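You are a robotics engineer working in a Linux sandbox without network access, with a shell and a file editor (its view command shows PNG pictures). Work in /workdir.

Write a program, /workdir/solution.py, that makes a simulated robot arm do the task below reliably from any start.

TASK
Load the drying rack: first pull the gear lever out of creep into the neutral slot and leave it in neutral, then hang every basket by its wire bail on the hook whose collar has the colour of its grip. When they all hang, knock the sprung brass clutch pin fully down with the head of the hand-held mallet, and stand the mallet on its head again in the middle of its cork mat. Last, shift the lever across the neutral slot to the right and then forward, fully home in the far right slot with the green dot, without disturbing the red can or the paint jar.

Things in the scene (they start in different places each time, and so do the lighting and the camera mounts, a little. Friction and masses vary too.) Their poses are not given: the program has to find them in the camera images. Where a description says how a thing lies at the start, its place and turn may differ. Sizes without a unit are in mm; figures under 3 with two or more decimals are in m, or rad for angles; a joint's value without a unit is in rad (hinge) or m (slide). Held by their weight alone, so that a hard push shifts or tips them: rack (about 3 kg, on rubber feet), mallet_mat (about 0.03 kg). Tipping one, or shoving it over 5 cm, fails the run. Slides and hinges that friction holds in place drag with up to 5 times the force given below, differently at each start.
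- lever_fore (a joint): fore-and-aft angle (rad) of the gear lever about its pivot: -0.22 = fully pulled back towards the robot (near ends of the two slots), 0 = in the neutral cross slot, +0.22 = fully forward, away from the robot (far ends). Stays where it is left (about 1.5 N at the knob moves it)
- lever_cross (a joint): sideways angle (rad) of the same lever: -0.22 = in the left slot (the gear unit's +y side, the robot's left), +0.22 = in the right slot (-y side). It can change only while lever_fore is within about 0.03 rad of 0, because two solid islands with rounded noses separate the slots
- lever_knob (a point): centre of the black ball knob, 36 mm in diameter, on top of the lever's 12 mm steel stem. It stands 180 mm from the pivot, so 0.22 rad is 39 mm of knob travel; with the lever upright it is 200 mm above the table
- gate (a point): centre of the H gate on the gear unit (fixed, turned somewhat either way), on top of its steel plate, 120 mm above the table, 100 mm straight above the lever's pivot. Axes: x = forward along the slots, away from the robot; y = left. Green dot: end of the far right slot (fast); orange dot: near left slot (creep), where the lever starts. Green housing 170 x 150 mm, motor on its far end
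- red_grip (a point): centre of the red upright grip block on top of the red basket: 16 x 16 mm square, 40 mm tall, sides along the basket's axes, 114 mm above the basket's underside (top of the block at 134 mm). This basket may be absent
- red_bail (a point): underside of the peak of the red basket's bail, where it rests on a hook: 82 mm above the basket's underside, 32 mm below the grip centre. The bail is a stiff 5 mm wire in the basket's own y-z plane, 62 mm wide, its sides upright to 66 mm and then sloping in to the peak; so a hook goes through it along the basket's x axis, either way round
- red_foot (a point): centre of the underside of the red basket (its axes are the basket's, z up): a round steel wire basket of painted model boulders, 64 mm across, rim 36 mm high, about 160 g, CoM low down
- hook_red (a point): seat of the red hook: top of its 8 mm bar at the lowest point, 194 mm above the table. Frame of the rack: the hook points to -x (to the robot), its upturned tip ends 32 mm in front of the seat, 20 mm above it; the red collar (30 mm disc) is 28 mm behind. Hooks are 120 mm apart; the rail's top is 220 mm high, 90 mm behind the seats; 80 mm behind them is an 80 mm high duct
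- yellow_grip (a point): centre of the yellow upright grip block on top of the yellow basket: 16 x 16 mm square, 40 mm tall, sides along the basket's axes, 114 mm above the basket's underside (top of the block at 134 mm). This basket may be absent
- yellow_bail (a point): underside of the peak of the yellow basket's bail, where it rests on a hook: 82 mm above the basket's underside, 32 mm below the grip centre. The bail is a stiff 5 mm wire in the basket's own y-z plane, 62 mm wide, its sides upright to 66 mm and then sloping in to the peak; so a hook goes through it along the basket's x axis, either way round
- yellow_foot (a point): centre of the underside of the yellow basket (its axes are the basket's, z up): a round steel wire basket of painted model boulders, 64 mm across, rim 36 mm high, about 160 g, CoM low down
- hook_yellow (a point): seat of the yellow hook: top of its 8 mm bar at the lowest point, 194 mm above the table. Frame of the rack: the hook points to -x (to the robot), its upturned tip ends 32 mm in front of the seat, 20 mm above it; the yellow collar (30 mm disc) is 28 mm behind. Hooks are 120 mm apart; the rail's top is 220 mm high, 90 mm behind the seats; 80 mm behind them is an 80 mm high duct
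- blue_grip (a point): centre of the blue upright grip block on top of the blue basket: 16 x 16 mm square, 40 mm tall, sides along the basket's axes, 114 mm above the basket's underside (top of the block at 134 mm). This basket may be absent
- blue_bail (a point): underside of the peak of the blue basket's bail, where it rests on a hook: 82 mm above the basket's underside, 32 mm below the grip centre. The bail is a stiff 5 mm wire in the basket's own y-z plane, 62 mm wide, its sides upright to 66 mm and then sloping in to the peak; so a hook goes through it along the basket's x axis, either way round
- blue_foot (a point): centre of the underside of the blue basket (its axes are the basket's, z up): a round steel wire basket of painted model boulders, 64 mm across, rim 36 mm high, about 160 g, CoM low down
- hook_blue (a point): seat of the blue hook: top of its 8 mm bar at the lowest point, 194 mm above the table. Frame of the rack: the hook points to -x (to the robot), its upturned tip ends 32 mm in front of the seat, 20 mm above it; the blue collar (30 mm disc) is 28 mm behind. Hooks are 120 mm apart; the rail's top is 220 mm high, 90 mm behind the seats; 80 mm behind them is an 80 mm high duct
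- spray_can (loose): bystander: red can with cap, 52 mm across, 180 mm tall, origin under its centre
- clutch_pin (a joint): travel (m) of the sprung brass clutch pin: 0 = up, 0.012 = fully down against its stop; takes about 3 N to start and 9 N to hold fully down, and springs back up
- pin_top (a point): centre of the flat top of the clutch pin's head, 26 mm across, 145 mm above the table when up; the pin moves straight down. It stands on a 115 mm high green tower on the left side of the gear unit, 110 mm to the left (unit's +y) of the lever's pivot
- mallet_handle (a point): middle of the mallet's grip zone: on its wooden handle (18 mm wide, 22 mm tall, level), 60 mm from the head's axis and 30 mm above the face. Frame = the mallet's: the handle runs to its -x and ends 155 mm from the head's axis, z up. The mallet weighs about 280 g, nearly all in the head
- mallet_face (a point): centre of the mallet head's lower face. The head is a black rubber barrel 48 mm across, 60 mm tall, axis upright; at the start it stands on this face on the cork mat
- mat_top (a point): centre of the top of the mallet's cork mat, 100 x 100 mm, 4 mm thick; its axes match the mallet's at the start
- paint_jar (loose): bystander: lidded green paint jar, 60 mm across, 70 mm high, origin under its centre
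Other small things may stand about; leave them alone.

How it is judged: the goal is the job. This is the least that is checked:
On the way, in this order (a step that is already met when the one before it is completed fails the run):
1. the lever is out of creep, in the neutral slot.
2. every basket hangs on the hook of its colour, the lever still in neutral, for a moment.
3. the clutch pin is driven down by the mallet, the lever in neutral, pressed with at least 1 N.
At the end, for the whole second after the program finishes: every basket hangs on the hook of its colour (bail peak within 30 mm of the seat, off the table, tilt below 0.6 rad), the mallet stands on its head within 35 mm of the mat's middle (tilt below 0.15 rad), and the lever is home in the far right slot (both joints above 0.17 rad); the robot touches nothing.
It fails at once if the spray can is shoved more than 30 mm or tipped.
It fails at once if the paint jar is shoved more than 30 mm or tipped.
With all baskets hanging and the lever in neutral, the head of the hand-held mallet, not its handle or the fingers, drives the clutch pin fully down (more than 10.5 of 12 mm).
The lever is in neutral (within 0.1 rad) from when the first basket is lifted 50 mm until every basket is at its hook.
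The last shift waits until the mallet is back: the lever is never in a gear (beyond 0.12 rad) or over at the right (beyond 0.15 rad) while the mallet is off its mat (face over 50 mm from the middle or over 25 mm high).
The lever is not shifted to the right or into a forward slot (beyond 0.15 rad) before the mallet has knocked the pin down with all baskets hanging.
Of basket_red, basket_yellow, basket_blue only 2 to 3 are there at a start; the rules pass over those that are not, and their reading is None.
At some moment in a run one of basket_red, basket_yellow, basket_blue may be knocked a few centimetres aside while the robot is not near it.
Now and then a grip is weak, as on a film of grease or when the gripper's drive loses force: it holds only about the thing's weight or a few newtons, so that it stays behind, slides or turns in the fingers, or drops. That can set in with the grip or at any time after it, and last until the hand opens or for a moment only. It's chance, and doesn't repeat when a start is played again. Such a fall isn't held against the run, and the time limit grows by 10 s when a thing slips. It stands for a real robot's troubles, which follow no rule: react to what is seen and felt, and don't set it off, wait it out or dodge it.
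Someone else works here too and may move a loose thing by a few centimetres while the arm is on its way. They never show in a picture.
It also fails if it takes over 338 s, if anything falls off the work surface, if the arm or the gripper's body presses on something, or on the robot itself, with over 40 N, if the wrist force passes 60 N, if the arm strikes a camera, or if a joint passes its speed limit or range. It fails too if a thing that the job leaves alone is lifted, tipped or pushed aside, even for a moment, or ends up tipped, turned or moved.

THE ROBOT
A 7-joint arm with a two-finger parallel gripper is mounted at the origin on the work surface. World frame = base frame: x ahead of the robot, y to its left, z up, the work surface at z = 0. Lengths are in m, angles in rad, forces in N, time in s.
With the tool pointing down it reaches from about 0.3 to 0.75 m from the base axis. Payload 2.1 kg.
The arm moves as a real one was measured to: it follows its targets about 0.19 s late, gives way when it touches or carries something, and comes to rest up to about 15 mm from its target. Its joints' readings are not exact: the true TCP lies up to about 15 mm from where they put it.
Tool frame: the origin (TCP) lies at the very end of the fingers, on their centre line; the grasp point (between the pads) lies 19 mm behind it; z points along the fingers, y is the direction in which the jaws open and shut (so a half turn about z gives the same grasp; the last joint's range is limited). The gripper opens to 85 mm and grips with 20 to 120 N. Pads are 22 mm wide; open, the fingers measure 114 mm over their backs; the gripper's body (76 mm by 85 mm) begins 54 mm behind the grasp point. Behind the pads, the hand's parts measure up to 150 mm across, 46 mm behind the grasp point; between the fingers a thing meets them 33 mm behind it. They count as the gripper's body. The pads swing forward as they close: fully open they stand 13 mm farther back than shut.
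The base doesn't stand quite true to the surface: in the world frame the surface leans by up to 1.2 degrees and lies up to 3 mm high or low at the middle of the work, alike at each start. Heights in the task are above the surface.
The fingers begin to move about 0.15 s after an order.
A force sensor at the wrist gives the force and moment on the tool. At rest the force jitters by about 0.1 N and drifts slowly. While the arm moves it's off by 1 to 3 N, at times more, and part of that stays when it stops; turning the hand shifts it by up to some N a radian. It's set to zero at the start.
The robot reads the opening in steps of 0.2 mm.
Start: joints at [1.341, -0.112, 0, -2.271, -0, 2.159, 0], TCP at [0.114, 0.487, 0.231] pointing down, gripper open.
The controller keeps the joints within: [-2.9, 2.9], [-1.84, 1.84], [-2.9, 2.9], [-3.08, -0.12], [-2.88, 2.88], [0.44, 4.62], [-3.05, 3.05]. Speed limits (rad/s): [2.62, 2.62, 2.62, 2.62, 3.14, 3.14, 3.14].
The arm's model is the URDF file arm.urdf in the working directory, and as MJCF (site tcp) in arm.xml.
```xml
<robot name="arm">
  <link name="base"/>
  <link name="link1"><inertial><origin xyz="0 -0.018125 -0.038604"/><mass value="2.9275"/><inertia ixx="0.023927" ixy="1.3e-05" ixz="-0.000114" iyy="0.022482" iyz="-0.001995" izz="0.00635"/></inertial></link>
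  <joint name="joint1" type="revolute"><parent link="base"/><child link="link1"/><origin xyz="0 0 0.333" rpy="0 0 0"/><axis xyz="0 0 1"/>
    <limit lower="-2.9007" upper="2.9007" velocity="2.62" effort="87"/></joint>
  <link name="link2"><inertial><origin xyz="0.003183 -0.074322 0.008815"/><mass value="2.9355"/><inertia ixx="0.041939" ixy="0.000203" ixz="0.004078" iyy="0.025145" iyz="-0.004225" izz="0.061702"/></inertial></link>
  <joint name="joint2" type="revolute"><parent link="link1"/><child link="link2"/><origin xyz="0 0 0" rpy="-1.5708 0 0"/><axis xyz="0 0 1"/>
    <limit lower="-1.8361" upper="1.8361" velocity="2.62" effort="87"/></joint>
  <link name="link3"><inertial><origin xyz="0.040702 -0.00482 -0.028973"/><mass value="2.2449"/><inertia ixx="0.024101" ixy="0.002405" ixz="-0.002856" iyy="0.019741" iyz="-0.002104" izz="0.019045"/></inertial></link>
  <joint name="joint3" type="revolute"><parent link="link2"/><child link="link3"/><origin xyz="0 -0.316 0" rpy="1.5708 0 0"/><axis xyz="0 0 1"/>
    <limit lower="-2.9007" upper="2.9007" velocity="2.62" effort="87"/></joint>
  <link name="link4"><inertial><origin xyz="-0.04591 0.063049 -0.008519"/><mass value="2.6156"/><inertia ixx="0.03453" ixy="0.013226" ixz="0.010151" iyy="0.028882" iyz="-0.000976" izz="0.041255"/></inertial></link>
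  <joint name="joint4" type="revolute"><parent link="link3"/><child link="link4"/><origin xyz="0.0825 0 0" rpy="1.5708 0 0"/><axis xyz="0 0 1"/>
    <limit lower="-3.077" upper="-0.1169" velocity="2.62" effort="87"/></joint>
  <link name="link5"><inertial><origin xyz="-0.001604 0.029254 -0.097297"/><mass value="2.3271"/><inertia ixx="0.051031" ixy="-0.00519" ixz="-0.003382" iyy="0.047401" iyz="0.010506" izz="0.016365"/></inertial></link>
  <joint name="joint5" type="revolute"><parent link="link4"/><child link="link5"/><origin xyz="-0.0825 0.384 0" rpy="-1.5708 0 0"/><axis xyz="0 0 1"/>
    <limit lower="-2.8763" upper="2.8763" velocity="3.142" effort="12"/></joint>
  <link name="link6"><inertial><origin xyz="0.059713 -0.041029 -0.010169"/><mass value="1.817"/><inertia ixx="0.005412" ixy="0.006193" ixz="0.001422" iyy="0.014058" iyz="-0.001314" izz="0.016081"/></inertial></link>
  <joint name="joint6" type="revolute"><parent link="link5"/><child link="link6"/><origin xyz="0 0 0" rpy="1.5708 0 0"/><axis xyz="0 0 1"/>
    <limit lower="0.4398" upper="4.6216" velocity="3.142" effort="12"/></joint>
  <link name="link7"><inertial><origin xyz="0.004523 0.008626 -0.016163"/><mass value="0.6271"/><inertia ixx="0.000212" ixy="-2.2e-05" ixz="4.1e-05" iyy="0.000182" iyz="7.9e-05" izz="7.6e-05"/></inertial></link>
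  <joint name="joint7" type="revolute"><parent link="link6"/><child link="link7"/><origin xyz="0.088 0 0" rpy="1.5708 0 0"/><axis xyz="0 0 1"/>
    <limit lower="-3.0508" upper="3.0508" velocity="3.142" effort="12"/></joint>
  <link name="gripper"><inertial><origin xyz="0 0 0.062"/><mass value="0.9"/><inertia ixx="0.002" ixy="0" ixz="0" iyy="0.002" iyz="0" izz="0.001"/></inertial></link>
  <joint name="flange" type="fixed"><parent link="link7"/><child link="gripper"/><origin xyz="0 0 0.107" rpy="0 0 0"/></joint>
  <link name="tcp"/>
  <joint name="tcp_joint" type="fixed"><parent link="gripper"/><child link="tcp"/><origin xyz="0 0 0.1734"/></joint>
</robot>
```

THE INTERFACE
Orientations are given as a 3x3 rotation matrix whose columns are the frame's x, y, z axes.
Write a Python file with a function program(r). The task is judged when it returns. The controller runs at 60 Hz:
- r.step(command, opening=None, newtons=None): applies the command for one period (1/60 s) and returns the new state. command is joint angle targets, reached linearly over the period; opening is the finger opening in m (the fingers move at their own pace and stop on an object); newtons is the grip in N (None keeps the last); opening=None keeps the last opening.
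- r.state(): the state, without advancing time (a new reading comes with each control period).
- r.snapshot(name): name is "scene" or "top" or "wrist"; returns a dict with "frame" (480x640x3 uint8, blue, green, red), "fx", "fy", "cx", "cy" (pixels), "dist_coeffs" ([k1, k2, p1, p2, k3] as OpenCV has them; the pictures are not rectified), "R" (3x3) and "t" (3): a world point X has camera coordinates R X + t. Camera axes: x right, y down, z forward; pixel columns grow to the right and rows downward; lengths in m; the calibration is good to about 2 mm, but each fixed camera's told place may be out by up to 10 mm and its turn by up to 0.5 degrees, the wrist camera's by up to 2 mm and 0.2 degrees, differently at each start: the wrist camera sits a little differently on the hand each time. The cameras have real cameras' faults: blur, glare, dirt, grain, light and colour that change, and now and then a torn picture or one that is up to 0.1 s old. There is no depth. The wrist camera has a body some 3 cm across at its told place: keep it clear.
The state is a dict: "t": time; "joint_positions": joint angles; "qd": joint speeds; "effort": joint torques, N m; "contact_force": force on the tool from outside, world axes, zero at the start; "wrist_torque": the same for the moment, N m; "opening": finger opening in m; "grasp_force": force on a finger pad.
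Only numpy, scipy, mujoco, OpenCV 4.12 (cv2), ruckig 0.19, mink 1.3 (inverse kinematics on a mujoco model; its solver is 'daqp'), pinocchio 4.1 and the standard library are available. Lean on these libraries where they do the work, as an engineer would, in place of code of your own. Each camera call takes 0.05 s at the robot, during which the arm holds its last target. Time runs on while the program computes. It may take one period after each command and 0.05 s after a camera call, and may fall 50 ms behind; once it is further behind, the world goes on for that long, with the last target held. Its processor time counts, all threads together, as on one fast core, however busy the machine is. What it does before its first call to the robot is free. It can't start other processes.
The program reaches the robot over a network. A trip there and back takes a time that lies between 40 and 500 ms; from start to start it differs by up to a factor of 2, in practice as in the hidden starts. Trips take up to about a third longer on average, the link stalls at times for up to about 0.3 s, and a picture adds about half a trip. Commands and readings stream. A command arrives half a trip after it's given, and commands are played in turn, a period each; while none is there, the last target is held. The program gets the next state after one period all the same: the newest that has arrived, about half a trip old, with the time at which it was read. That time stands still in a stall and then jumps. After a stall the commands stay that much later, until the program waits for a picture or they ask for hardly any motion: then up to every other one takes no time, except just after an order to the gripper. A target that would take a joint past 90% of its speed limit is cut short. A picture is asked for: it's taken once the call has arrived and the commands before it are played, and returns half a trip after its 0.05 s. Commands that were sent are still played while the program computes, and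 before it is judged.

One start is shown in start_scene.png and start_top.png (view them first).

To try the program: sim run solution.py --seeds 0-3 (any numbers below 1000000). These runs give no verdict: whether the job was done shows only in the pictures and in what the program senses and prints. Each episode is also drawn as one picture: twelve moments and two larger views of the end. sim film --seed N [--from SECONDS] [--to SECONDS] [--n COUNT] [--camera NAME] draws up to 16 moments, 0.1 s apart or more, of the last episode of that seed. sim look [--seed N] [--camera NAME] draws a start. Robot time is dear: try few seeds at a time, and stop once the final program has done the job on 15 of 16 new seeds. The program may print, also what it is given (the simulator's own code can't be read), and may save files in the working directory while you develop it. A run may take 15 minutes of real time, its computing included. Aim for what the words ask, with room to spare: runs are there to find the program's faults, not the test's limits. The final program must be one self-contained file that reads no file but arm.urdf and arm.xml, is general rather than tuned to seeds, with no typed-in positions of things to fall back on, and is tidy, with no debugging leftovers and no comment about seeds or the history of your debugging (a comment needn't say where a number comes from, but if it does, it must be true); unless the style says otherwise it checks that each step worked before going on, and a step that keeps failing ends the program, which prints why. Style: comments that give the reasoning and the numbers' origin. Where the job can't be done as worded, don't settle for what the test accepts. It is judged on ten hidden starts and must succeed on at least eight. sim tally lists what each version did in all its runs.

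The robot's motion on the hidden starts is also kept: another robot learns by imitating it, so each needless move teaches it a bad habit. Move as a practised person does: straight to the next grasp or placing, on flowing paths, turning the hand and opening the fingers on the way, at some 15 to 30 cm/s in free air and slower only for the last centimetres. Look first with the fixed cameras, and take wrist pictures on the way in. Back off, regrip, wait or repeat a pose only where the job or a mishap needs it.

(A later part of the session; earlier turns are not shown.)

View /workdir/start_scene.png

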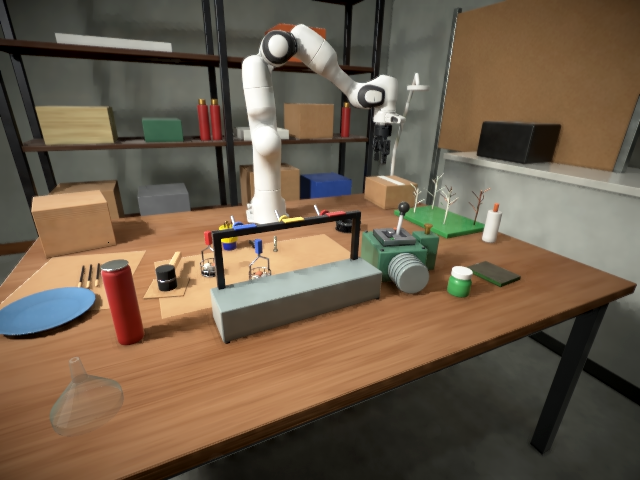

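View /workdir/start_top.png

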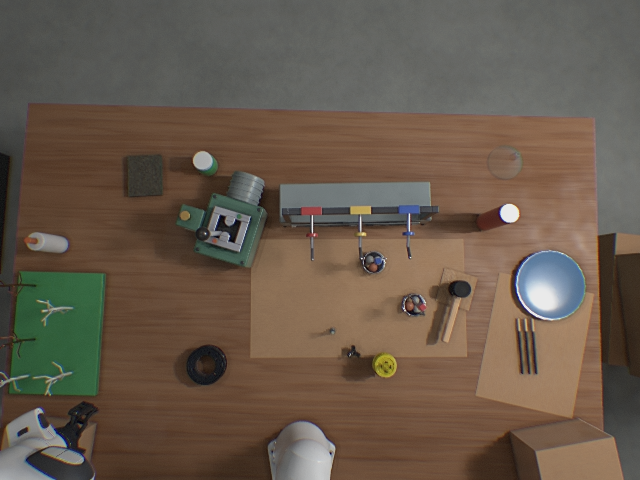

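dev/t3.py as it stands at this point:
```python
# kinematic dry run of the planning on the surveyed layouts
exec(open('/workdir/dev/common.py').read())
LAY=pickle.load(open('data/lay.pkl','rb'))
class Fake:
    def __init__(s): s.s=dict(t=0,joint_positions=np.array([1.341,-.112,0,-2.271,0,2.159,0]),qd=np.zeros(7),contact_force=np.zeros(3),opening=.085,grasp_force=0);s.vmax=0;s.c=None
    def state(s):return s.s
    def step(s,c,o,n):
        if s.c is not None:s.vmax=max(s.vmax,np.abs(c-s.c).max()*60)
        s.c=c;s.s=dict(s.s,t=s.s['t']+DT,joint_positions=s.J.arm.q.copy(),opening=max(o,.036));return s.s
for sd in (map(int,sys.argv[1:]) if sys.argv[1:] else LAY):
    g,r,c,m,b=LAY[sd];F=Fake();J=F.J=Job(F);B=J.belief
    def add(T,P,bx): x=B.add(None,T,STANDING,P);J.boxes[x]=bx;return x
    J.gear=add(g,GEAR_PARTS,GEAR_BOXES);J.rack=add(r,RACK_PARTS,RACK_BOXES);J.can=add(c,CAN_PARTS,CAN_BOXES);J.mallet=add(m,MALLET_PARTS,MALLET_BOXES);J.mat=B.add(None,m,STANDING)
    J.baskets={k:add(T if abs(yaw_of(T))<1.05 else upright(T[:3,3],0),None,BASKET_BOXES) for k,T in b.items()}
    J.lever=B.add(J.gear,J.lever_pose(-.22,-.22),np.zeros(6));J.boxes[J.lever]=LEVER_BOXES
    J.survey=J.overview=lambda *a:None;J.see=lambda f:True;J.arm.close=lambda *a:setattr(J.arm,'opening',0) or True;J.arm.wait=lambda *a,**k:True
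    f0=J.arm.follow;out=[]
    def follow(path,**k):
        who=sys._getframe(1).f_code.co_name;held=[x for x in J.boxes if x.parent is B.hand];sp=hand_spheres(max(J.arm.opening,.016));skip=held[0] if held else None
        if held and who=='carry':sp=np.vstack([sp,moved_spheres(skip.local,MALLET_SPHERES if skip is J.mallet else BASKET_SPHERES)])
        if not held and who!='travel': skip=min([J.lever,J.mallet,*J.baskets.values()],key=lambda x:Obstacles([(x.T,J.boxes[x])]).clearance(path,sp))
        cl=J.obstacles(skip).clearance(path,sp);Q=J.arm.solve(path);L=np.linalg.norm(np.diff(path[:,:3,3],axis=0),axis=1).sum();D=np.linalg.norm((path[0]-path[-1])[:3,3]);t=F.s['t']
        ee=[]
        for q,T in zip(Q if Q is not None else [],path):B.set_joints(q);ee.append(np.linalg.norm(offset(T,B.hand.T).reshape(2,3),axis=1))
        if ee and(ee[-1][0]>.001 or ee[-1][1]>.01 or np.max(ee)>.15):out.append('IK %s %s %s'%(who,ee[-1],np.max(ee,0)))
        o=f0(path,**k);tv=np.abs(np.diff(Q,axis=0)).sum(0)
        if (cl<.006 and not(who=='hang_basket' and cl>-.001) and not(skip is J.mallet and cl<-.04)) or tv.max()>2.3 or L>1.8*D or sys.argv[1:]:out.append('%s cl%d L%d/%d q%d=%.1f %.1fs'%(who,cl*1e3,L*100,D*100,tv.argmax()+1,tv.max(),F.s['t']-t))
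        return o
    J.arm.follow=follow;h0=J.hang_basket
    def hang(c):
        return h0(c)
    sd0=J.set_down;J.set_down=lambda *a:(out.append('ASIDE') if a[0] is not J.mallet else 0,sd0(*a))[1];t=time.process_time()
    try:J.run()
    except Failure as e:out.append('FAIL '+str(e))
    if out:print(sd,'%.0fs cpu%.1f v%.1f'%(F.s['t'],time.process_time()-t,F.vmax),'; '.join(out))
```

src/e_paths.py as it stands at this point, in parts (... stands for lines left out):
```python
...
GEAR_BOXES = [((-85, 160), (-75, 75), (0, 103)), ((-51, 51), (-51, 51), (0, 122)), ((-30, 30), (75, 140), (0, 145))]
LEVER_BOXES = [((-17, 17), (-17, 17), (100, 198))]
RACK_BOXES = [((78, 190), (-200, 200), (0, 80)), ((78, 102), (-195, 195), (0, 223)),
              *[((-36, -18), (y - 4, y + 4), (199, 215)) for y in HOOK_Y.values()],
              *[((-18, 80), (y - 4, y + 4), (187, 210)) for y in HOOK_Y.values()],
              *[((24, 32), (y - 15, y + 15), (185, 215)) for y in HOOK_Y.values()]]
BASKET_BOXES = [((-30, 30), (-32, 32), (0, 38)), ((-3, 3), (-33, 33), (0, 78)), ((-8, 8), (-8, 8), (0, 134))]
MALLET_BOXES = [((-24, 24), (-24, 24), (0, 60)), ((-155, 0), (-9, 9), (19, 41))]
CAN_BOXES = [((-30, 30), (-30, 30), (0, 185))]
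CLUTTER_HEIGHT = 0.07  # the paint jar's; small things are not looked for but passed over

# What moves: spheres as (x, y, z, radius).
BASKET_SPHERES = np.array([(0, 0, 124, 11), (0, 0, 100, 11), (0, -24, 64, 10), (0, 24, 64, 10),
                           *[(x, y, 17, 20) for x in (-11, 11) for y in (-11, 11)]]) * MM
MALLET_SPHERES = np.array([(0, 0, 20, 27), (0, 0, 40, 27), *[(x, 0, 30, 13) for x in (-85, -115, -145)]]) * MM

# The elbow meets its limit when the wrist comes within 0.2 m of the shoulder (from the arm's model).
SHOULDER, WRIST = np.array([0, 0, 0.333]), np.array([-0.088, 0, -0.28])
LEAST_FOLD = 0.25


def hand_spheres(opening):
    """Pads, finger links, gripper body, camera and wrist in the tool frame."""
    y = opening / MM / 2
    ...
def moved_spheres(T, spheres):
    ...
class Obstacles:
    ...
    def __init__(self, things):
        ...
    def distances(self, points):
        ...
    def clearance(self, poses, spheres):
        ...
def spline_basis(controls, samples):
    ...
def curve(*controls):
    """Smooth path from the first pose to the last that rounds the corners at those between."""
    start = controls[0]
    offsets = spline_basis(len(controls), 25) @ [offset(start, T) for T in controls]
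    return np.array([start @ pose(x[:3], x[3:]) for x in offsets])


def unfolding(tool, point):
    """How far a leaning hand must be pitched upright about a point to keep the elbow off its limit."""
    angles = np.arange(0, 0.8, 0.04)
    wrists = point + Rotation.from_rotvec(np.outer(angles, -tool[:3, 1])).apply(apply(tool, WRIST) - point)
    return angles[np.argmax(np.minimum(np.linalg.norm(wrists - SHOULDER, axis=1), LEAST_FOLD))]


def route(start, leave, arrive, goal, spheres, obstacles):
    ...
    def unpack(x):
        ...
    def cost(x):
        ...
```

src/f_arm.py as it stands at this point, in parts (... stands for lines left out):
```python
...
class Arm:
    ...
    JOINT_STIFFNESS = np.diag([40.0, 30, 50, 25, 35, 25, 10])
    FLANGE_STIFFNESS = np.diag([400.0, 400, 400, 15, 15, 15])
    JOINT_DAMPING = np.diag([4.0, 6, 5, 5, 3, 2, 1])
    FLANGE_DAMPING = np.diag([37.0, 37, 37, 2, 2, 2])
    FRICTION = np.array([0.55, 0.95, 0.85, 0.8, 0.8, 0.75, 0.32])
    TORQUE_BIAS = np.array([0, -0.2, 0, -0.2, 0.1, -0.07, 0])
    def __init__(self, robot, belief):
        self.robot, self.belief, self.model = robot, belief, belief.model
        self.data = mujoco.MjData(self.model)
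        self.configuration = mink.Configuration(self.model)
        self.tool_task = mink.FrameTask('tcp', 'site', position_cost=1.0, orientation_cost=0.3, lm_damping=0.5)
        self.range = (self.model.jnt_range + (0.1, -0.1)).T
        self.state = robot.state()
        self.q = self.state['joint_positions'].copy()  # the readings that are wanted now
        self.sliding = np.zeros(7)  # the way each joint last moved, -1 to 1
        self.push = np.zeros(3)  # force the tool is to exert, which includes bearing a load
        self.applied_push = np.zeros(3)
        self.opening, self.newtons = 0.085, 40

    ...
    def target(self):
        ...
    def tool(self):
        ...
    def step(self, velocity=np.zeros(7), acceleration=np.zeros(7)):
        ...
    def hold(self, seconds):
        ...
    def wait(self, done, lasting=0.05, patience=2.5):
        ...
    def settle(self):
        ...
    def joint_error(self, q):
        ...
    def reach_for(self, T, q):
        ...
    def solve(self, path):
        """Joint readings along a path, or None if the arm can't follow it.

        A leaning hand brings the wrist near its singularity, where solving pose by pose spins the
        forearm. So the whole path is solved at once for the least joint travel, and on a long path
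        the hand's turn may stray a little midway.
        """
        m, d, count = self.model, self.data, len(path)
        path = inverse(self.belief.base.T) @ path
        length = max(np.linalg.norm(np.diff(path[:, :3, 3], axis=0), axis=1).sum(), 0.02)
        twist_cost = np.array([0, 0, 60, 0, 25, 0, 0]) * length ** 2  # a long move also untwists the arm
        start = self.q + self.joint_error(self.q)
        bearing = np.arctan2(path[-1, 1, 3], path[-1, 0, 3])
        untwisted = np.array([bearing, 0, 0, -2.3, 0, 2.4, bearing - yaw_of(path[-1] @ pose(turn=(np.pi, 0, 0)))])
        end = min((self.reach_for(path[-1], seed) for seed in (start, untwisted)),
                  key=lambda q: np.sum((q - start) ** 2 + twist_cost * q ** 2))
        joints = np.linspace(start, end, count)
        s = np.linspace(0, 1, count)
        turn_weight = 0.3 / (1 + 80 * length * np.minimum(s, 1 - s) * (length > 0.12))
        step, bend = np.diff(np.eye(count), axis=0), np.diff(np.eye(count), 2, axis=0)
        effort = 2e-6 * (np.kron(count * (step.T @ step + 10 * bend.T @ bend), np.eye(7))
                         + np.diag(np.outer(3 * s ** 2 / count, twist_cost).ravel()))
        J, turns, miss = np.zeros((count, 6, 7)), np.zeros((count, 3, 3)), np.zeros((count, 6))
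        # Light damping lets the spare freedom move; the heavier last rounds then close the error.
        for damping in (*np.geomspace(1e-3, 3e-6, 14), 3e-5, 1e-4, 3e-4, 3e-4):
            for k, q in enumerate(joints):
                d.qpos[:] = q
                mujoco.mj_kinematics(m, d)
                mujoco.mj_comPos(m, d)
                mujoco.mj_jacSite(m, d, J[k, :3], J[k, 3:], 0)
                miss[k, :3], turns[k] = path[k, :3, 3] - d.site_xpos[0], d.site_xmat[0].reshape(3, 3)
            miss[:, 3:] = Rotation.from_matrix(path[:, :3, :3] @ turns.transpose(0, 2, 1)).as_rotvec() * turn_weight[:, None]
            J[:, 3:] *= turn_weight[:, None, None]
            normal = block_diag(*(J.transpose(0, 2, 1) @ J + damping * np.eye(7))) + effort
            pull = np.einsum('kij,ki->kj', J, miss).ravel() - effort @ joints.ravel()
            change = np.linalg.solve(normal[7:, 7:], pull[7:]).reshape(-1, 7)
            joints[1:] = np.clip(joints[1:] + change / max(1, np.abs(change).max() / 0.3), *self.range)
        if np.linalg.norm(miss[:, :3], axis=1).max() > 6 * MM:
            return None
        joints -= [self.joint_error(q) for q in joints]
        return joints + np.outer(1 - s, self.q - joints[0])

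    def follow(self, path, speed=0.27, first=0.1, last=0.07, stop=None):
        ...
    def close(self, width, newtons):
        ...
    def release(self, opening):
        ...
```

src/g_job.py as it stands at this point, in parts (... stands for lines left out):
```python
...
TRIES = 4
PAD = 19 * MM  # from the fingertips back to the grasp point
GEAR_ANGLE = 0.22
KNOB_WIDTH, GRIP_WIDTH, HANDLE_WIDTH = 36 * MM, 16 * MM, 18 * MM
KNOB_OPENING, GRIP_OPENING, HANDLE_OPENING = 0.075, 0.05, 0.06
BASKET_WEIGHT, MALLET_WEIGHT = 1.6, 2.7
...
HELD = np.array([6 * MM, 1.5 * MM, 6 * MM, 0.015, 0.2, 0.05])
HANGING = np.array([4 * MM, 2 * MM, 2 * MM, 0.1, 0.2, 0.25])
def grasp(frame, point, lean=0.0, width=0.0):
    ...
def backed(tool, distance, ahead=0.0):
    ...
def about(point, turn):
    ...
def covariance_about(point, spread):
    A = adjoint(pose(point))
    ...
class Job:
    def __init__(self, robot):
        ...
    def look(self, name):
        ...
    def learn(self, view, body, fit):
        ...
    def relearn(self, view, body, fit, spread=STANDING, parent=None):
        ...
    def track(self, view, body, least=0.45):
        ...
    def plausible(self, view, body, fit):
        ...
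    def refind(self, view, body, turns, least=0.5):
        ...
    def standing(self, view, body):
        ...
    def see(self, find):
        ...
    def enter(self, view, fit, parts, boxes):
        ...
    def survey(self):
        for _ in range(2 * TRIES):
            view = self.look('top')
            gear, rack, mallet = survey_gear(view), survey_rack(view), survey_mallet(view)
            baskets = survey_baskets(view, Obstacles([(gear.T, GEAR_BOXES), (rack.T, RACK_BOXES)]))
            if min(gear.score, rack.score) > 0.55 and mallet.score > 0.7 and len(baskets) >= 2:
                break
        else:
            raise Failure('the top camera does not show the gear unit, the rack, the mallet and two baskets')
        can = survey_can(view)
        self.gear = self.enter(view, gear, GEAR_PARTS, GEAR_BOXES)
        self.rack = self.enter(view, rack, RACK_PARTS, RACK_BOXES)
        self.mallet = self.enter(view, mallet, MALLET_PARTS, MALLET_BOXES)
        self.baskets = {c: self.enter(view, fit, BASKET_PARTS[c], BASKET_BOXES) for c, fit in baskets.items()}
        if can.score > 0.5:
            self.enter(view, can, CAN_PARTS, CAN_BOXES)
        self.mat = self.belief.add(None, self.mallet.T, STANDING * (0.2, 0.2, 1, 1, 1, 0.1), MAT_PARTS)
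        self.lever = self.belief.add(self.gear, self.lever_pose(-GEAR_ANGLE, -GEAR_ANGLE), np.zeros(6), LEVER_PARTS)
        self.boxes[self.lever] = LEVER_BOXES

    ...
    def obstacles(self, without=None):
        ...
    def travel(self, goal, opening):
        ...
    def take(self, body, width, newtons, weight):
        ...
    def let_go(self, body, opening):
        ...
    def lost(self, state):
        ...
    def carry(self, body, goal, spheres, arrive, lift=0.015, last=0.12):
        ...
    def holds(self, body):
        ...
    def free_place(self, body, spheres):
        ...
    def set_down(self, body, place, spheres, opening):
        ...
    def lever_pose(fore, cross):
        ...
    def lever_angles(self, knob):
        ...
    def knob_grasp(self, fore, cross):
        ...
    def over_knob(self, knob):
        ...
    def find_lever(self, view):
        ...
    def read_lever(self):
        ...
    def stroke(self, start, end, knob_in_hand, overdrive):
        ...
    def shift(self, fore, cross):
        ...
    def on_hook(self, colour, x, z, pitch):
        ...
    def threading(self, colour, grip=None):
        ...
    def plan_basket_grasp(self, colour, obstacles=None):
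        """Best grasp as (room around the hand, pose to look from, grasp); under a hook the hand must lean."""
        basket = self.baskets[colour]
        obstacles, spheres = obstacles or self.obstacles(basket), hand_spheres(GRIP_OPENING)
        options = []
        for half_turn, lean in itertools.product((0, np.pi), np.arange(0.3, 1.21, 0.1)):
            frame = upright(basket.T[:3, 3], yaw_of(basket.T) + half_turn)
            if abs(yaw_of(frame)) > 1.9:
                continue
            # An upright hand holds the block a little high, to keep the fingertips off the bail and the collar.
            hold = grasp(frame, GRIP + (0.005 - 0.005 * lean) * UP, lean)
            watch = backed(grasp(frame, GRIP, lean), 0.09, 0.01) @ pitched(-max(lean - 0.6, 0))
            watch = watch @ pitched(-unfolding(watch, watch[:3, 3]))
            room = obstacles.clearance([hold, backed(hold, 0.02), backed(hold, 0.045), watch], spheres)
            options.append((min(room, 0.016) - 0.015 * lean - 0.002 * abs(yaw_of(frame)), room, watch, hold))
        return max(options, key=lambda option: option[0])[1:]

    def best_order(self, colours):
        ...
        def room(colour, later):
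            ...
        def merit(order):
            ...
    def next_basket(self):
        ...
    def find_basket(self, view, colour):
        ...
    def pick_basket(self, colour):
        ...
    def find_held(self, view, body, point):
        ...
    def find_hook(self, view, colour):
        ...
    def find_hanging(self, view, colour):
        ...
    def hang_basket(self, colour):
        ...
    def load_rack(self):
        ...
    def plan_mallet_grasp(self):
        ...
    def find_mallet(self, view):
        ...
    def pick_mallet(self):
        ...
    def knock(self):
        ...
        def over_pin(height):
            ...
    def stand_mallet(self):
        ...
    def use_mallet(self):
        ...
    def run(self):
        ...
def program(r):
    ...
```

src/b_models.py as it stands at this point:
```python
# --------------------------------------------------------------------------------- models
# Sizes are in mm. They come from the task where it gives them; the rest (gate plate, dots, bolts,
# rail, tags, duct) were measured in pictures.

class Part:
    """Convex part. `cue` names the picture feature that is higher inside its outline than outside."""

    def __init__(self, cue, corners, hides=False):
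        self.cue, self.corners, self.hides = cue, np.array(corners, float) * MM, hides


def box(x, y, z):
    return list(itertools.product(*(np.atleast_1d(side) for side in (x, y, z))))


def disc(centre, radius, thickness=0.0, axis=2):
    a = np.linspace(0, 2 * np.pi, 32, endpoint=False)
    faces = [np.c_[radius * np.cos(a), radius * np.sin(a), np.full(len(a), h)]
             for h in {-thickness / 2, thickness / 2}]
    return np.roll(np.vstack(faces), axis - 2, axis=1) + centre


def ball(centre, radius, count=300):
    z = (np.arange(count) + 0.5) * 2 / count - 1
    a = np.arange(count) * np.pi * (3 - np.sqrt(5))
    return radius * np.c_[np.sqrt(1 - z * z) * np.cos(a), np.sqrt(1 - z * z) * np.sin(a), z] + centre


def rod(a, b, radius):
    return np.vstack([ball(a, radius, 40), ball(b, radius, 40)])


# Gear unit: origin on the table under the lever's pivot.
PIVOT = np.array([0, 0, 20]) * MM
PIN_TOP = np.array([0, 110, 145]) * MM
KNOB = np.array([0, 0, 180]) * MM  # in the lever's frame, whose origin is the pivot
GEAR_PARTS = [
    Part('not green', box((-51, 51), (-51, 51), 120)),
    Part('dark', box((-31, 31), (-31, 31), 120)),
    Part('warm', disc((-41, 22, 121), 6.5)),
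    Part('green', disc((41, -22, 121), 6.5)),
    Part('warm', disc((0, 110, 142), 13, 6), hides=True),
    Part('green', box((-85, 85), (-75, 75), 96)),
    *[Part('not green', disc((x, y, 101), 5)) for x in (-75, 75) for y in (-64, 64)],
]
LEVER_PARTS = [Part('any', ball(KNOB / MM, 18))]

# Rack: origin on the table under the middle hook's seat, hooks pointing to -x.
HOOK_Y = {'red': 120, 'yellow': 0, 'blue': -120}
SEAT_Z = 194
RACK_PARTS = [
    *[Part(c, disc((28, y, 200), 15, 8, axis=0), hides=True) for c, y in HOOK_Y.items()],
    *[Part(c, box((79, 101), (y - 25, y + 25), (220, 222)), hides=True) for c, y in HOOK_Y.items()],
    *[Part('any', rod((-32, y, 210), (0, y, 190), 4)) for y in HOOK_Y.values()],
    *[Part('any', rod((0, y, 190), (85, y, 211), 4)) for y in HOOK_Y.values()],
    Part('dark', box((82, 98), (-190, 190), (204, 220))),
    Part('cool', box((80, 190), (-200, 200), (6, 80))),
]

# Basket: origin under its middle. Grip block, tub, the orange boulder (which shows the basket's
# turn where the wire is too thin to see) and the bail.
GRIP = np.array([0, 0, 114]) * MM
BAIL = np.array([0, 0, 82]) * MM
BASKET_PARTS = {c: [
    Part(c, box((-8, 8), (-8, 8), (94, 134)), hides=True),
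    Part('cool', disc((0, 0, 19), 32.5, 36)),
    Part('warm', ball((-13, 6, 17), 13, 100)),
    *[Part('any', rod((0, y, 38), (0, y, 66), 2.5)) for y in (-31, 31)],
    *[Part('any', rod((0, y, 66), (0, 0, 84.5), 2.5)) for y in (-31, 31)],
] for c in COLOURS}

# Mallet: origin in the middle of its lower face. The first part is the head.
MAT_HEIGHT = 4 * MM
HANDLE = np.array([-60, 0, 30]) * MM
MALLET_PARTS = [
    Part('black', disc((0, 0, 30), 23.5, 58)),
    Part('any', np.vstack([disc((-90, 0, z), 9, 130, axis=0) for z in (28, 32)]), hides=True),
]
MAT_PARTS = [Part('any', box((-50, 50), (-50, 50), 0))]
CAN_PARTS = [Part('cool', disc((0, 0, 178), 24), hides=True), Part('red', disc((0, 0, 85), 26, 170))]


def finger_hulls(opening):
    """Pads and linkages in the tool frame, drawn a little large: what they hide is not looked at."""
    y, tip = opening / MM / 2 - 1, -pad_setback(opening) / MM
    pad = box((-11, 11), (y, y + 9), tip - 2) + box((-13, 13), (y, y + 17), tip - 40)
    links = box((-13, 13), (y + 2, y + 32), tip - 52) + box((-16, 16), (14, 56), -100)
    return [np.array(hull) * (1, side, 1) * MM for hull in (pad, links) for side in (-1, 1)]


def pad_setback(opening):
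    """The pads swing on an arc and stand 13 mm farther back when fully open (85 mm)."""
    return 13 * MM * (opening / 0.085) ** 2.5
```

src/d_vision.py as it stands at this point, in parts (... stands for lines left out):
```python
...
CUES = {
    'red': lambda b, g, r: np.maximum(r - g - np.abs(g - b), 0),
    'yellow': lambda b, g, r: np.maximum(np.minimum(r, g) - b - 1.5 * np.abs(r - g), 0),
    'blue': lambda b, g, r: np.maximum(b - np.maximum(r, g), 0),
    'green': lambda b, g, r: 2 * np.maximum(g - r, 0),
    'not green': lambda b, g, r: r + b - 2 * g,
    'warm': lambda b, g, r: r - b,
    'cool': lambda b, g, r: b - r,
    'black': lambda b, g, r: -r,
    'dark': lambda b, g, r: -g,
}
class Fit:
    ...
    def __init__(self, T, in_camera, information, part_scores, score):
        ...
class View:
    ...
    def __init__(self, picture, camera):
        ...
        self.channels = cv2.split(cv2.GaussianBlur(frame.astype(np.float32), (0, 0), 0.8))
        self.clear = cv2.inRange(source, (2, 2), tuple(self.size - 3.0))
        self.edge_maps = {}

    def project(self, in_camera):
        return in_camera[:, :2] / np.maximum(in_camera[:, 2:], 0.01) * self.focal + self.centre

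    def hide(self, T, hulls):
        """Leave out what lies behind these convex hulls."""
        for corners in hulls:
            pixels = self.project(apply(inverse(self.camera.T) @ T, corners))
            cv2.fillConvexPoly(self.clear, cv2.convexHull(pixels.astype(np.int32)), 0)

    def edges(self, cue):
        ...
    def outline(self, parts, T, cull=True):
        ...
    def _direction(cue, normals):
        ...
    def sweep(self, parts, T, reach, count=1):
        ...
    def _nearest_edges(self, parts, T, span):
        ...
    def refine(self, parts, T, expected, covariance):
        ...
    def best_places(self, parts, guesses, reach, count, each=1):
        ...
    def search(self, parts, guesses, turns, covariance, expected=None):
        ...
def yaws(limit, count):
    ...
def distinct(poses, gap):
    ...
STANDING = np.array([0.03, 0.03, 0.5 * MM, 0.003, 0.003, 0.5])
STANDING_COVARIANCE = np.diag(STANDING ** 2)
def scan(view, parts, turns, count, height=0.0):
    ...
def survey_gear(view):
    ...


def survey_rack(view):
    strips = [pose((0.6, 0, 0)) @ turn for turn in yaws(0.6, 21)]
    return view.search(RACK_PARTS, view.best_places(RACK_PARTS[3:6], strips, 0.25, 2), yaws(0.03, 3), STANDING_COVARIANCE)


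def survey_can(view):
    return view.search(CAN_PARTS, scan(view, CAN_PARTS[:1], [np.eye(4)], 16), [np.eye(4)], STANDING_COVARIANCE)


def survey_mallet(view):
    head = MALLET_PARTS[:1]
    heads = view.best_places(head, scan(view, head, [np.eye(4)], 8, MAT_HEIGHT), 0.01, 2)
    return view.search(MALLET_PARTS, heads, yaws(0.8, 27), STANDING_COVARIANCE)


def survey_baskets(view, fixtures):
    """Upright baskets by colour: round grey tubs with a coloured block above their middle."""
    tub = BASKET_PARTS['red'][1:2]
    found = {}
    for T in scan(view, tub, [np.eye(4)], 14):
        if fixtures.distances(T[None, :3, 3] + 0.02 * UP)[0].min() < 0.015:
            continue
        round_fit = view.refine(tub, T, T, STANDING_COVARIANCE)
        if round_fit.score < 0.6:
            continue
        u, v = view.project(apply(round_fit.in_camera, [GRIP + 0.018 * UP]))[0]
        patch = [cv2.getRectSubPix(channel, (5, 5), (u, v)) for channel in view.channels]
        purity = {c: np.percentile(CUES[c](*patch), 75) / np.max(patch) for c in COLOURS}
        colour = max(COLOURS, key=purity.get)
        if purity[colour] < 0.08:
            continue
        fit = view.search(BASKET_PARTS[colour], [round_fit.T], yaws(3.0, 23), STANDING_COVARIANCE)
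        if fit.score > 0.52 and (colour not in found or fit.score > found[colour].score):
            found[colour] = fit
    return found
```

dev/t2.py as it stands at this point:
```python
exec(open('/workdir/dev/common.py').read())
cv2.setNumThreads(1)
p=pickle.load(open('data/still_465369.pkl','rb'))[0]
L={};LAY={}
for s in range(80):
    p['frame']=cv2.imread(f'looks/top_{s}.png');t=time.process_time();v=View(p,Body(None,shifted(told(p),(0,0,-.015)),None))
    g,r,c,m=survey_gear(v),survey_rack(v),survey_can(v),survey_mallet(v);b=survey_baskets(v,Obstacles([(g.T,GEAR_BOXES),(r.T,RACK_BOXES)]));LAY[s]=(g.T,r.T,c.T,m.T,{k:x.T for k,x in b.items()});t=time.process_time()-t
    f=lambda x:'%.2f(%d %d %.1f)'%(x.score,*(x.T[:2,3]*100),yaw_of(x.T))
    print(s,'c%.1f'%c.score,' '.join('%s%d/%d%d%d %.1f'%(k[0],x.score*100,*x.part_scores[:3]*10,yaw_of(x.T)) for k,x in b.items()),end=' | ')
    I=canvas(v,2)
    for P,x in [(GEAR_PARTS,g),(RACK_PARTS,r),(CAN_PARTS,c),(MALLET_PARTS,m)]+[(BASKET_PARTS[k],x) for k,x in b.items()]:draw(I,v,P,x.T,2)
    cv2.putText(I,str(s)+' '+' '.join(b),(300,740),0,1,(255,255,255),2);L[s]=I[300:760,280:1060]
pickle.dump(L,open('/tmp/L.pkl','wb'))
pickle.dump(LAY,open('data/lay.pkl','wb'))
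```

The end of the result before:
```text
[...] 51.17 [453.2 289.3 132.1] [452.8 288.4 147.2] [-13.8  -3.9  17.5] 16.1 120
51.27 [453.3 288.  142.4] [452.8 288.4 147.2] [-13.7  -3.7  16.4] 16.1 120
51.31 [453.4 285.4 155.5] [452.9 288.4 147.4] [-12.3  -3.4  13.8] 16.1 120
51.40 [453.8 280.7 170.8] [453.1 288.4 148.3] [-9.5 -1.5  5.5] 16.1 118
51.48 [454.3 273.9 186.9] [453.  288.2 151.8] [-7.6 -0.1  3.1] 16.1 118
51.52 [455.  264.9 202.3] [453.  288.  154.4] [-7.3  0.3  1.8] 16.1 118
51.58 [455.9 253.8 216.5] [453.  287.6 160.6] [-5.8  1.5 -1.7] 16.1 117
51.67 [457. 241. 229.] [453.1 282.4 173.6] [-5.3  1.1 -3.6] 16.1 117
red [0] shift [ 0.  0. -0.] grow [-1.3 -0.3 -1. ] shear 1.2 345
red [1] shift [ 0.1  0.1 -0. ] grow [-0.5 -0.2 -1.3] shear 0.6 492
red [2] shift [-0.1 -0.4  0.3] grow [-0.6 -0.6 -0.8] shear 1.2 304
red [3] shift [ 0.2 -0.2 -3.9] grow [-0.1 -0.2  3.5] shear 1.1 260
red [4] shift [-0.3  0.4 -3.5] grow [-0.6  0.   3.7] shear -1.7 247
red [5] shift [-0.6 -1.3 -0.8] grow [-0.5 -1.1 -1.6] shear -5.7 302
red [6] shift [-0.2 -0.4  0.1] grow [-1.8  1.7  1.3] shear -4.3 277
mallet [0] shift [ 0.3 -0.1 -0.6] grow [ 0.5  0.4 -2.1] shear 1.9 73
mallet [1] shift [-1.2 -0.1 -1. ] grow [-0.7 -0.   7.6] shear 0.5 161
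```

```bash
cd /workdir; export OMP_NUM_THREADS=1; python - <<'E'
s=open('dev/t3.py').read()
s=s.replace("        ee=[]\n","""        if Q is None:
            fo=[np.linalg.norm(apply(T,WRIST)-SHOULDER) for T in path];out.append('NOIK %s q%s fold %.3f/%.3f/%.3f lean %.1f>%.1f yaw %.1f>%.1f %s'%(who,J.arm.q.round(1),fo[0],min(fo),fo[-1],np.pi-tilt_of(path[0]),np.pi-tilt_of(path[-1]),yaw_of(-path[0]),yaw_of(-path[-1]),path[-1,:3,3]))
        ee=[]
""").replace(" or sys.argv[1:]:out",":out").replace("tv.max()>2.3","tv.max()>2.6")
open('dev/t3.py','w').write(s)
E
python dev/t3.py 4 5 8 11 15 31 62 69; python - <<'E'
exec(open('/workdir/dev/common.py').read())
L=pickle.load(open('data/lay.pkl','rb'))
for s in(9,21):print(s,show(L[s][1]),{k:show(inverse(L[s][1])@T) for k,T in L[s][4].items()})
E
```

```text
4 8s cpu0.4 v1.3 NOIK pick_basket q[ 0.7 -0.4 -0.9 -2.9  0.6  3.1 -1.2] fold 0.279/0.258/0.357 lean 0.6>1.2 yaw 0.4>0.4 [ 0.529 -0.017  0.106]; FAIL the path leaves the reach of the arm
5 11s cpu0.6 v1.4 NOIK hang_basket q[ 0.8 -0.4 -1.2 -2.4 -2.8  3.2  2.2] fold 0.268/0.268/0.343 lean 0.9>0.9 yaw 0.1>0.1 [ 0.602 -0.069  0.216]; FAIL the path leaves the reach of the arm
8 14s cpu0.8 v1.9 NOIK pick_basket q[-0.2 -0.6  0.3 -2.9 -0.2  2.6  1. ] fold 0.282/0.263/0.284 lean 0.4>0.4 yaw -0.7>-0.7 [ 0.412 -0.016  0.1  ]; FAIL the path leaves the reach of the arm
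11 17s cpu0.9 v2.4 NOIK hang_basket q[ 0.8 -0.4 -0.8 -2.5  2.3  3.8 -2.2] fold 0.249/0.249/0.273 lean 0.6>0.8 yaw -0.4>-0.4 [ 0.504 -0.178  0.215]; FAIL the path leaves the reach of the arm
15 18s cpu0.8 v1.7 NOIK hang_basket q[-0.9 -0.5  1.2 -2.5  2.5  3.3 -1.8] fold 0.260/0.260/0.331 lean 0.9>0.9 yaw -0.3>-0.3 [0.587 0.004 0.216]; FAIL the path leaves the reach of the arm
31 10s cpu0.6 v1.4 NOIK hang_basket q[-0.6 -0.1  0.3 -2.2 -2.6  3.7  2.3] fold 0.302/0.302/0.369 lean 0.6>0.6 yaw 0.1>0.1 [ 0.586 -0.049  0.213]; FAIL the path leaves the reach of the arm
62 7s cpu0.4 v1.3 NOIK pick_basket q[ 0.  -0.2 -0.4 -2.9 -0.3  3.4  0.1] fold 0.252/0.252/0.341 lean 0.6>1.2 yaw -0.2>-0.2 [ 0.545 -0.134  0.106]; FAIL the path leaves the reach of the arm
69 8s cpu0.4 v1.4 NOIK pick_basket q[ 0.8 -0.3 -1.1 -2.9 -0.2  3.3 -0.3] fold 0.275/0.266/0.340 lean 0.6>1.1 yaw 0.2>0.2 [ 0.557 -0.023  0.105]; FAIL the path leaves the reach of the arm
9 [ 490.7 -104.2   -0.1] r[ 0.     0.002 -0.084] {'blue': '[-79.4 182.1  -0.2] r[-0.001 -0.002  0.777]', 'red': '[  0.3 -37.1   0.1] r[-0.001 -0.003  0.402]'}
21 [492.3 -23.9  -0. ] r[ 0.     0.002 -0.119] {'blue': '[-28.3 -18.6  -0.1] r[ 0.    -0.002  0.183]', 'red': '[-36.3 186.9  -0.1] r[ 0.    -0.002  0.041]', 'yellow': '[  68.3 -311.5    0.1] r[ 0.001 -0.002 -0.655]'}
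```

```bash
cd /workdir; export OMP_NUM_THREADS=1; python - <<'E'
f='src/e_paths.py';s=open(f).read()
s=s.replace("SHOULDER, WRIST = np.array([0, 0, 0.333]), np.array([-0.088, 0, -0.28])","SHOULDER = np.array([0, 0, 0.333])")
s=s.replace('''def unfolding(''','''def wrist_offsets(tips, fingers):
    """From the fingertips to the wrist: 0.28 m back along the fingers, then 88 mm aside towards the shoulder."""
    aside = np.cross(fingers, np.cross(SHOULDER - tips, fingers))
    return -0.28 * fingers + 0.088 * aside / np.linalg.norm(aside, axis=1, keepdims=True)


def unfolding(''')
s=s.replace('''    wrists = point + Rotation.from_rotvec(np.outer(angles, -tool[:3, 1])).apply(apply(tool, WRIST) - point)
''','''    turns = Rotation.from_rotvec(np.outer(angles, -tool[:3, 1]))
    tips = point + turns.apply(tool[:3, 3] - point)
    wrists = tips + wrist_offsets(tips, turns.apply(tool[:3, 2]))
''').replace("R @ WRIST","wrist_offsets(p[:, :3], R[:, :, 2])")
open(f,'w').write(s)
f='src/f_arm.py';s=open(f).read()
s=s.replace("""        self.range = (self.model.jnt_range + (0.1, -0.1)).T
""","""        self.range = (self.model.jnt_range + (0.13, -0.13)).T
        self.range[:, 4] = -2.0, 2.0  # twisted farther, the forearm would have to spin back later
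""")
s=s.replace("""            normal = block_diag(*(J.transpose(0, 2, 1) @ J + damping * np.eye(7))) + effort
            pull = np.einsum('kij,ki->kj', J, miss).ravel() - effort @ joints.ravel()
""","""            beyond = (joints - np.clip(joints, *self.range)).ravel()
            normal = block_diag(*(J.transpose(0, 2, 1) @ J)) + effort + np.diag(damping + 0.02 * (beyond != 0))
            pull = np.einsum('kij,ki->kj', J, miss).ravel() - effort @ joints.ravel() - 0.02 * beyond
""").replace("""np.abs(change).max() / 0.3), *self.range)""","""np.abs(change).max() / 0.3), *(self.range + [[-0.04], [0.04]]))""")
s=s.replace("np.array([0, 0, 60, 0, 25, 0, 0]) * length ** 2","np.array([0, 0, 60, 0, 60, 0, 0]) * length ** 2")
open(f,'w').write(s)
f='src/g_job.py';s=open(f).read()
s=s.replace("options.append((min(room, 0.016) - 0.015 * lean - 0.002 * abs(yaw_of(frame)), room, watch, hold))","""merit = min(room, 0.016) + 3 * min(room, 0.008) - 0.02 * lean - 0.002 * abs(yaw_of(frame))
            options.append((merit, room, watch, hold))""")
s=s.replace("can = survey_can(view)","can = survey_can(view, Obstacles([(fit.T, BASKET_BOXES) for fit in baskets.values()]))")
open(f,'w').write(s)
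f='src/b_models.py';s=open(f).read()
s=s.replace("np.vstack([disc((-90, 0, z), 9, 130, axis=0) for z in (28, 32)])","np.vstack([disc((-90, y, z), 5, 130, axis=0)[::2] for y in (-4, 4) for z in (24, 36)])")
s=s.replace("Part('cool', disc((0, 0, 178), 24), hides=True)","Part('any', disc((0, 0, 179), 24), hides=True)")
open(f,'w').write(s)
f='src/d_vision.py';s=open(f).read()
a=s.index("def survey_can");b=s.index("def survey_mallet")
s=s[:a]+'''def survey_can(view):
    """The can's side is the largest red patch in the picture."""
    pixel = cv2.minMaxLoc(cv2.erode(cv2.blur(CUES['red'](*view.channels) / (view.channels[2] + 20), (5, 5)), np.ones((7, 7))))[3]
    return view.search(CAN_PARTS, [pose(view.at_height(pixel, height) * (1, 1, 0)) for height in (0.02, 0.06, 0.1)],
                       [np.eye(4)], STANDING_COVARIANCE)


'''+s[b:]
s=s.replace('''    def hide(self''','''    def at_height(self, pixel, height):
        sight, eye = self.camera.T[:3, :3] @ np.r_[(pixel - self.centre) / self.focal, 1], self.camera.T[:3, 3]
        return eye + sight * (height - eye[2]) / sight[2]

    def colours(self, point, size):
        """Blue, green and red of the square of pixels around a point."""
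        pixel = self.project(apply(inverse(self.camera.T), [point]))[0]
        return [cv2.getRectSubPix(channel, (size, size), tuple(np.clip(pixel, 0, self.size - 1))) for channel in self.channels]

    def hide(self''')
s=s.replace("""        u, v = view.project(apply(round_fit.in_camera, [GRIP + 0.018 * UP]))[0]
        patch = [cv2.getRectSubPix(channel, (5, 5), (u, v)) for channel in view.channels]
""","""        patch = view.colours(apply(round_fit.T, GRIP + 0.018 * UP), 5)
""")
s=s.replace("""        fit = view.search(BASKET_PARTS[colour], [round_fit.T], yaws(3.0, 23), STANDING_COVARIANCE)
""","""        T = max((round_fit.T @ turn for turn in yaws(3.1, 63)), key=lambda T: boulder_match(view, T))
        fit = view.refine(BASKET_PARTS[colour], T, T, np.diag((STANDING * (1, 1, 1, 1, 1, 0.2)) ** 2))
""")
s=s.replace('''def survey_baskets(''','''def boulder_match(view, T):
    """How well a basket's turn puts the orange boulder on orange and the two grey ones on grey."""
    def orange(centre):
        b, g, r = view.colours(apply(T, np.array(centre) * MM), 5)
        return np.mean(np.clip(np.minimum(r - g, 4 * (g - b)) / (r + 20), 0, 0.3))
    return orange(ORANGE_BOULDER) - 0.5 * sum(map(orange, GREY_BOULDERS))


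def survey_baskets(''')
open(f,'w').write(s)
f='src/b_models.py';s=open(f).read()
s=s.replace("ball((-13, 6, 17), 13, 100)","ball(ORANGE_BOULDER, 12.5, 100)").replace("BASKET_PARTS =","ORANGE_BOULDER, GREY_BOULDERS = (-13, 6, 17), [(0, -15, 16), (13, 6, 15)]\nBASKET_PARTS =")
open(f,'w').write(s)
f='src/g_job.py';s=open(f).read()
s=s.replace("survey_can(view, Obstacles([(fit.T, BASKET_BOXES) for fit in baskets.values()]))","survey_can(view)");open(f,'w').write(s)
s=open('dev/t3.py').read();open('dev/t3.py','w').write(s.replace("apply(T,WRIST)","T[:3,3]+wrist_offsets(T[None,:3,3],T[None,:3,2])"))
s=open('dev/t2.py').read();open('dev/t2.py','w').write(s.replace("'c%.1f'%c.score","'' if c.score>.6 and c.T[1,3]<-.25 else 'CAN%.2f %s'%(c.score,c.T[:2,3])").replace("'%s%d/%d%d%d %.1f'%(k[0],x.score*100,*x.part_scores[:3]*10,","'%s%d %.1f'%(k[0],x.score*100,"))
E
python dev/t2.py; echo; python dev/t3.py | cut -c1-250
```

```text
0 CAN0.39 [0.707 0.087] b75 -0.6 y79 0.4 r70 -1.1 | 1 CAN0.43 [0.746 0.13 ] b79 -0.5 y72 0.2 r82 0.5 | 2  b76 0.1 y64 0.4 r63 0.6 | 3 CAN0.43 [0.672 0.126] y82 0.5 r66 0.7 | 4 CAN0.44 [0.65  0.013] y66 0.8 b67 0.3 | 5  y79 0.1 b82 -0.4 r76 1.1 | 6 CAN0.37 [0.577 0.076] y64 -0.3 b64 0.1 r74 0.7 | 7 CAN0.40 [0.754 0.091] y67 0.2 b78 -0.4 r79 -0.3 | 8 CAN0.36 [0.575 0.06 ] r71 -0.4 b71 -0.7 y61 0.5 | 9  b73 0.7 r66 0.2 | 10 CAN0.39 [0.816 0.048] r79 0.1 b68 0.4 y75 0.5 | 11 CAN0.42 [ 0.663 -0.11 ] b63 -0.1 y77 0.4 | 12  r73 0.0 b72 0.5 | 13 CAN0.41 [0.72  0.214] r68 0.5 y68 -0.3 | 14 CAN0.38 [0.723 0.189] b68 0.5 y77 0.3 | 15  b77 0.4 r76 0.7 | 16 CAN0.48 [0.701 0.027] r76 -0.4 y72 0.3 | 17 CAN0.43 [ 0.777 -0.065] b78 0.0 r78 0.8 y79 -0.3 | 18 CAN0.39 [0.77  0.029] b73 -0.1 y81 0.6 r78 0.5 | 19 CAN0.41 [ 0.781 -0.009] b65 0.1 r64 0.4 y62 0.2 | 20  b74 0.4 r74 -0.4 | 21  b76 0.1 r76 -0.1 y80 -0.8 | 22  y72 -0.4 b66 -0.2 r75 -0.1 | 23 CAN0.40 [0.702 0.018] y80 0.1 r72 0.4 | 24 CAN0.40 [ 0.764 -0.018] b80 0.2 r81 -1.1 y64 0.1 | 25 CAN0.39 [ 0.803 -0.008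] b76 -0.4 r58 0.2 y57 0.5 | 26 CAN0.35 [0.712 0.149] r72 0.2 b81 0.6 | 27 CAN0.37 [0.793 0.127] b78 0.4 y73 -0.5 r69 0.5 | 28 CAN0.40 [0.743 0.006] b76 0.1 y78 0.3 | 29 CAN0.41 [ 0.787 -0.011] y71 0.3 r68 1.0 b72 -0.4 | 30 CAN0.46 [ 0.747 -0.007] b82 0.4 r71 0.5 | 31 CAN0.42 [0.695 0.097] b68 -0.0 y72 -0.4 | 32 CAN0.33 [0.644 0.153] b74 0.6 y57 0.1 | 33  r73 0.1 b74 -0.4 | 34 CAN0.43 [0.742 0.012] y62 -0.3 b69 0.0 | 35 CAN0.35 [0.681 0.162] r68 -0.2 b74 -0.5 | 36 CAN0.38 [0.708 0.085] b69 0.5 y73 -0.2 r70 0.8 | 37 CAN0.42 [0.73  0.153] y76 0.6 b73 0.4 r74 -0.5 | 38  b74 0.5 r76 0.1 | 39  b79 -0.6 y59 0.6 r65 -0.2 | 40 CAN0.32 [0.601 0.166] b77 -0.5 r79 -0.8 y69 0.5 | 41 CAN0.45 [ 0.716 -0.033] r79 0.2 y76 -1.0 | 42  b82 -0.3 y76 -0.5 r66 0.4 | 43  b81 0.5 r81 -0.4 y77 0.5 | 44 CAN0.38 [0.659 0.196] b81 0.4 y75 0.2 r77 0.0 | 45 CAN0.42 [0.639 0.042] b74 -0.4 y77 0.4 | 46 CAN0.33 [0.63  0.072] b78 0.4 r73 -0.7 | 47 CAN0.36 [0.822 0.072] b73 -0.9 y79 0.4 r64 1.2 | 48 CAN0.45 [ 0.736 -0.053] r78 -0.4 b73 0.3 | 49 CAN0.40 [0.745 0.145] r75 0.3 b74 0.1 | 50  b79 -0.2 y80 0.6 r74 -0.4 | 51 CAN0.40 [0.768 0.023] r79 0.1 y56 -0.2 b74 0.2 | 52 CAN0.40 [0.728 0.115] b78 0.6 r73 -0.4 y74 -0.0 | 53 CAN0.42 [0.793 0.122] y73 0.5 b77 -0.8 r78 0.3 | 54  r84 -0.3 y78 0.4 | 55  b69 0.3 r79 -0.3 | 56 CAN0.39 [0.776 0.017] b74 0.1 r66 0.3 y73 -0.4 | 57 CAN0.45 [ 0.708 -0.087] y73 -0.6 r70 1.0 b75 0.5 | 58 CAN0.45 [0.789 0.151] r63 -0.2 b73 -0.7 | 59 CAN0.39 [0.708 0.105] y73 -0.4 r68 -0.1 b74 -0.8 | 60 CAN0.35 [0.799 0.065] b68 0.2 r72 0.6 | 61 CAN0.42 [0.656 0.063] b68 0.4 y79 0.6 r67 0.7 | 62 CAN0.34 [0.67  0.094] b67 -0.0 y59 0.6 r71 0.0 | 63 CAN0.41 [ 0.734 -0.018] b82 0.4 y77 -0.6 | 64 CAN0.42 [0.704 0.105] b73 0.6 r68 -0.3 | 65 CAN0.38 [0.736 0.086] b71 1.0 y67 0.3 r56 -0.2 | 66 CAN0.40 [0.698 0.05 ] r70 0.0 y65 -0.1 b74 0.0 | 67 CAN0.37 [0.675 0.181] b71 -0.1 y71 0.5 | 68 CAN0.36 [0.695 0.111] y73 0.2 r71 0.7 b63 0.1 | 69 CAN0.34 [ 0.639 -0.038] r70 0.2 b64 -0.1 y57 0.7 | 70  r76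 -0.7 y75 -0.4 | 71 CAN0.37 [ 0.705 -0.051] b71 -0.3 y76 0.3 | 72 CAN0.40 [0.767 0.068] b75 -0.1 y57 1.0 | 73 CAN0.42 [0.749 0.012] b73 -0.5 r78 0.6 y75 -0.2 | 74 CAN0.40 [0.611 0.057] b60 -0.0 r71 0.7 | 75 CAN0.37 [ 0.751 -0.008] b74 0.9 y72 1.0 r72 -0.2 | 76 CAN0.40 [0.635 0.103] b71 0.6 y55 -0.2 r60 0.1 | 77 CAN0.44 [ 0.717 -0.016] y82 -0.3 b74 -0.4 r76 -0.0 | 78 CAN0.39 [0.742 0.035] b75 -0.3 r81 0.4 | 79 CAN0.39 [0.702 0.121] b77 -0.8 r69 -0.4 y75 0.5 | 
5 50s cpu2.1 v1.8 pick_basket cl17 L9/9 q3=2.7 3.7s
9 45s cpu1.6 v2.3 IK pick_basket [0.002 0.008] [0.002 0.086]; pick_basket cl-8 L62/9 q1=3.5 3.9s; carry cl-12 L60/34 q6=1.7 3.4s
15 18s cpu0.9 v1.7 NOIK hang_basket q[ 0.1 -0.2  0.4 -2.6  1.7  3.6 -1.2] fold 0.260/0.260/0.331 lean 0.8>0.8 yaw -0.3>-0.3 [0.586 0.004 0.215]; FAIL the path leaves the reach of the arm
29 47s cpu2.1 v1.8 travel cl25 L36/35 q7=2.6 2.8s
40 50s cpu2.1 v2.5 pick_basket cl17 L25/9 q6=1.6 2.3s
41 11s cpu0.6 v1.4 NOIK hang_basket q[ 0.1 -0.3 -0.7 -2.6 -2.   3.3  1.6] fold 0.257/0.257/0.335 lean 0.8>0.8 yaw -0.1>-0.1 [ 0.578 -0.143  0.215]; FAIL the path leaves the reach of the arm
50 49s cpu2.1 v2.7 IK pick_basket [0.001 0.007] [0.001 0.007]
64 42s cpu1.6 v1.8 IK hang_basket [0.002 0.012] [0.002 0.012]
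66 45s cpu1.9 v1.8 IK pick_basket [0.004 0.028] [0.004 0.028]
77 50s cpu2.0 v2.2 IK pick_basket [0. 0.] [0.005 0.173]
```

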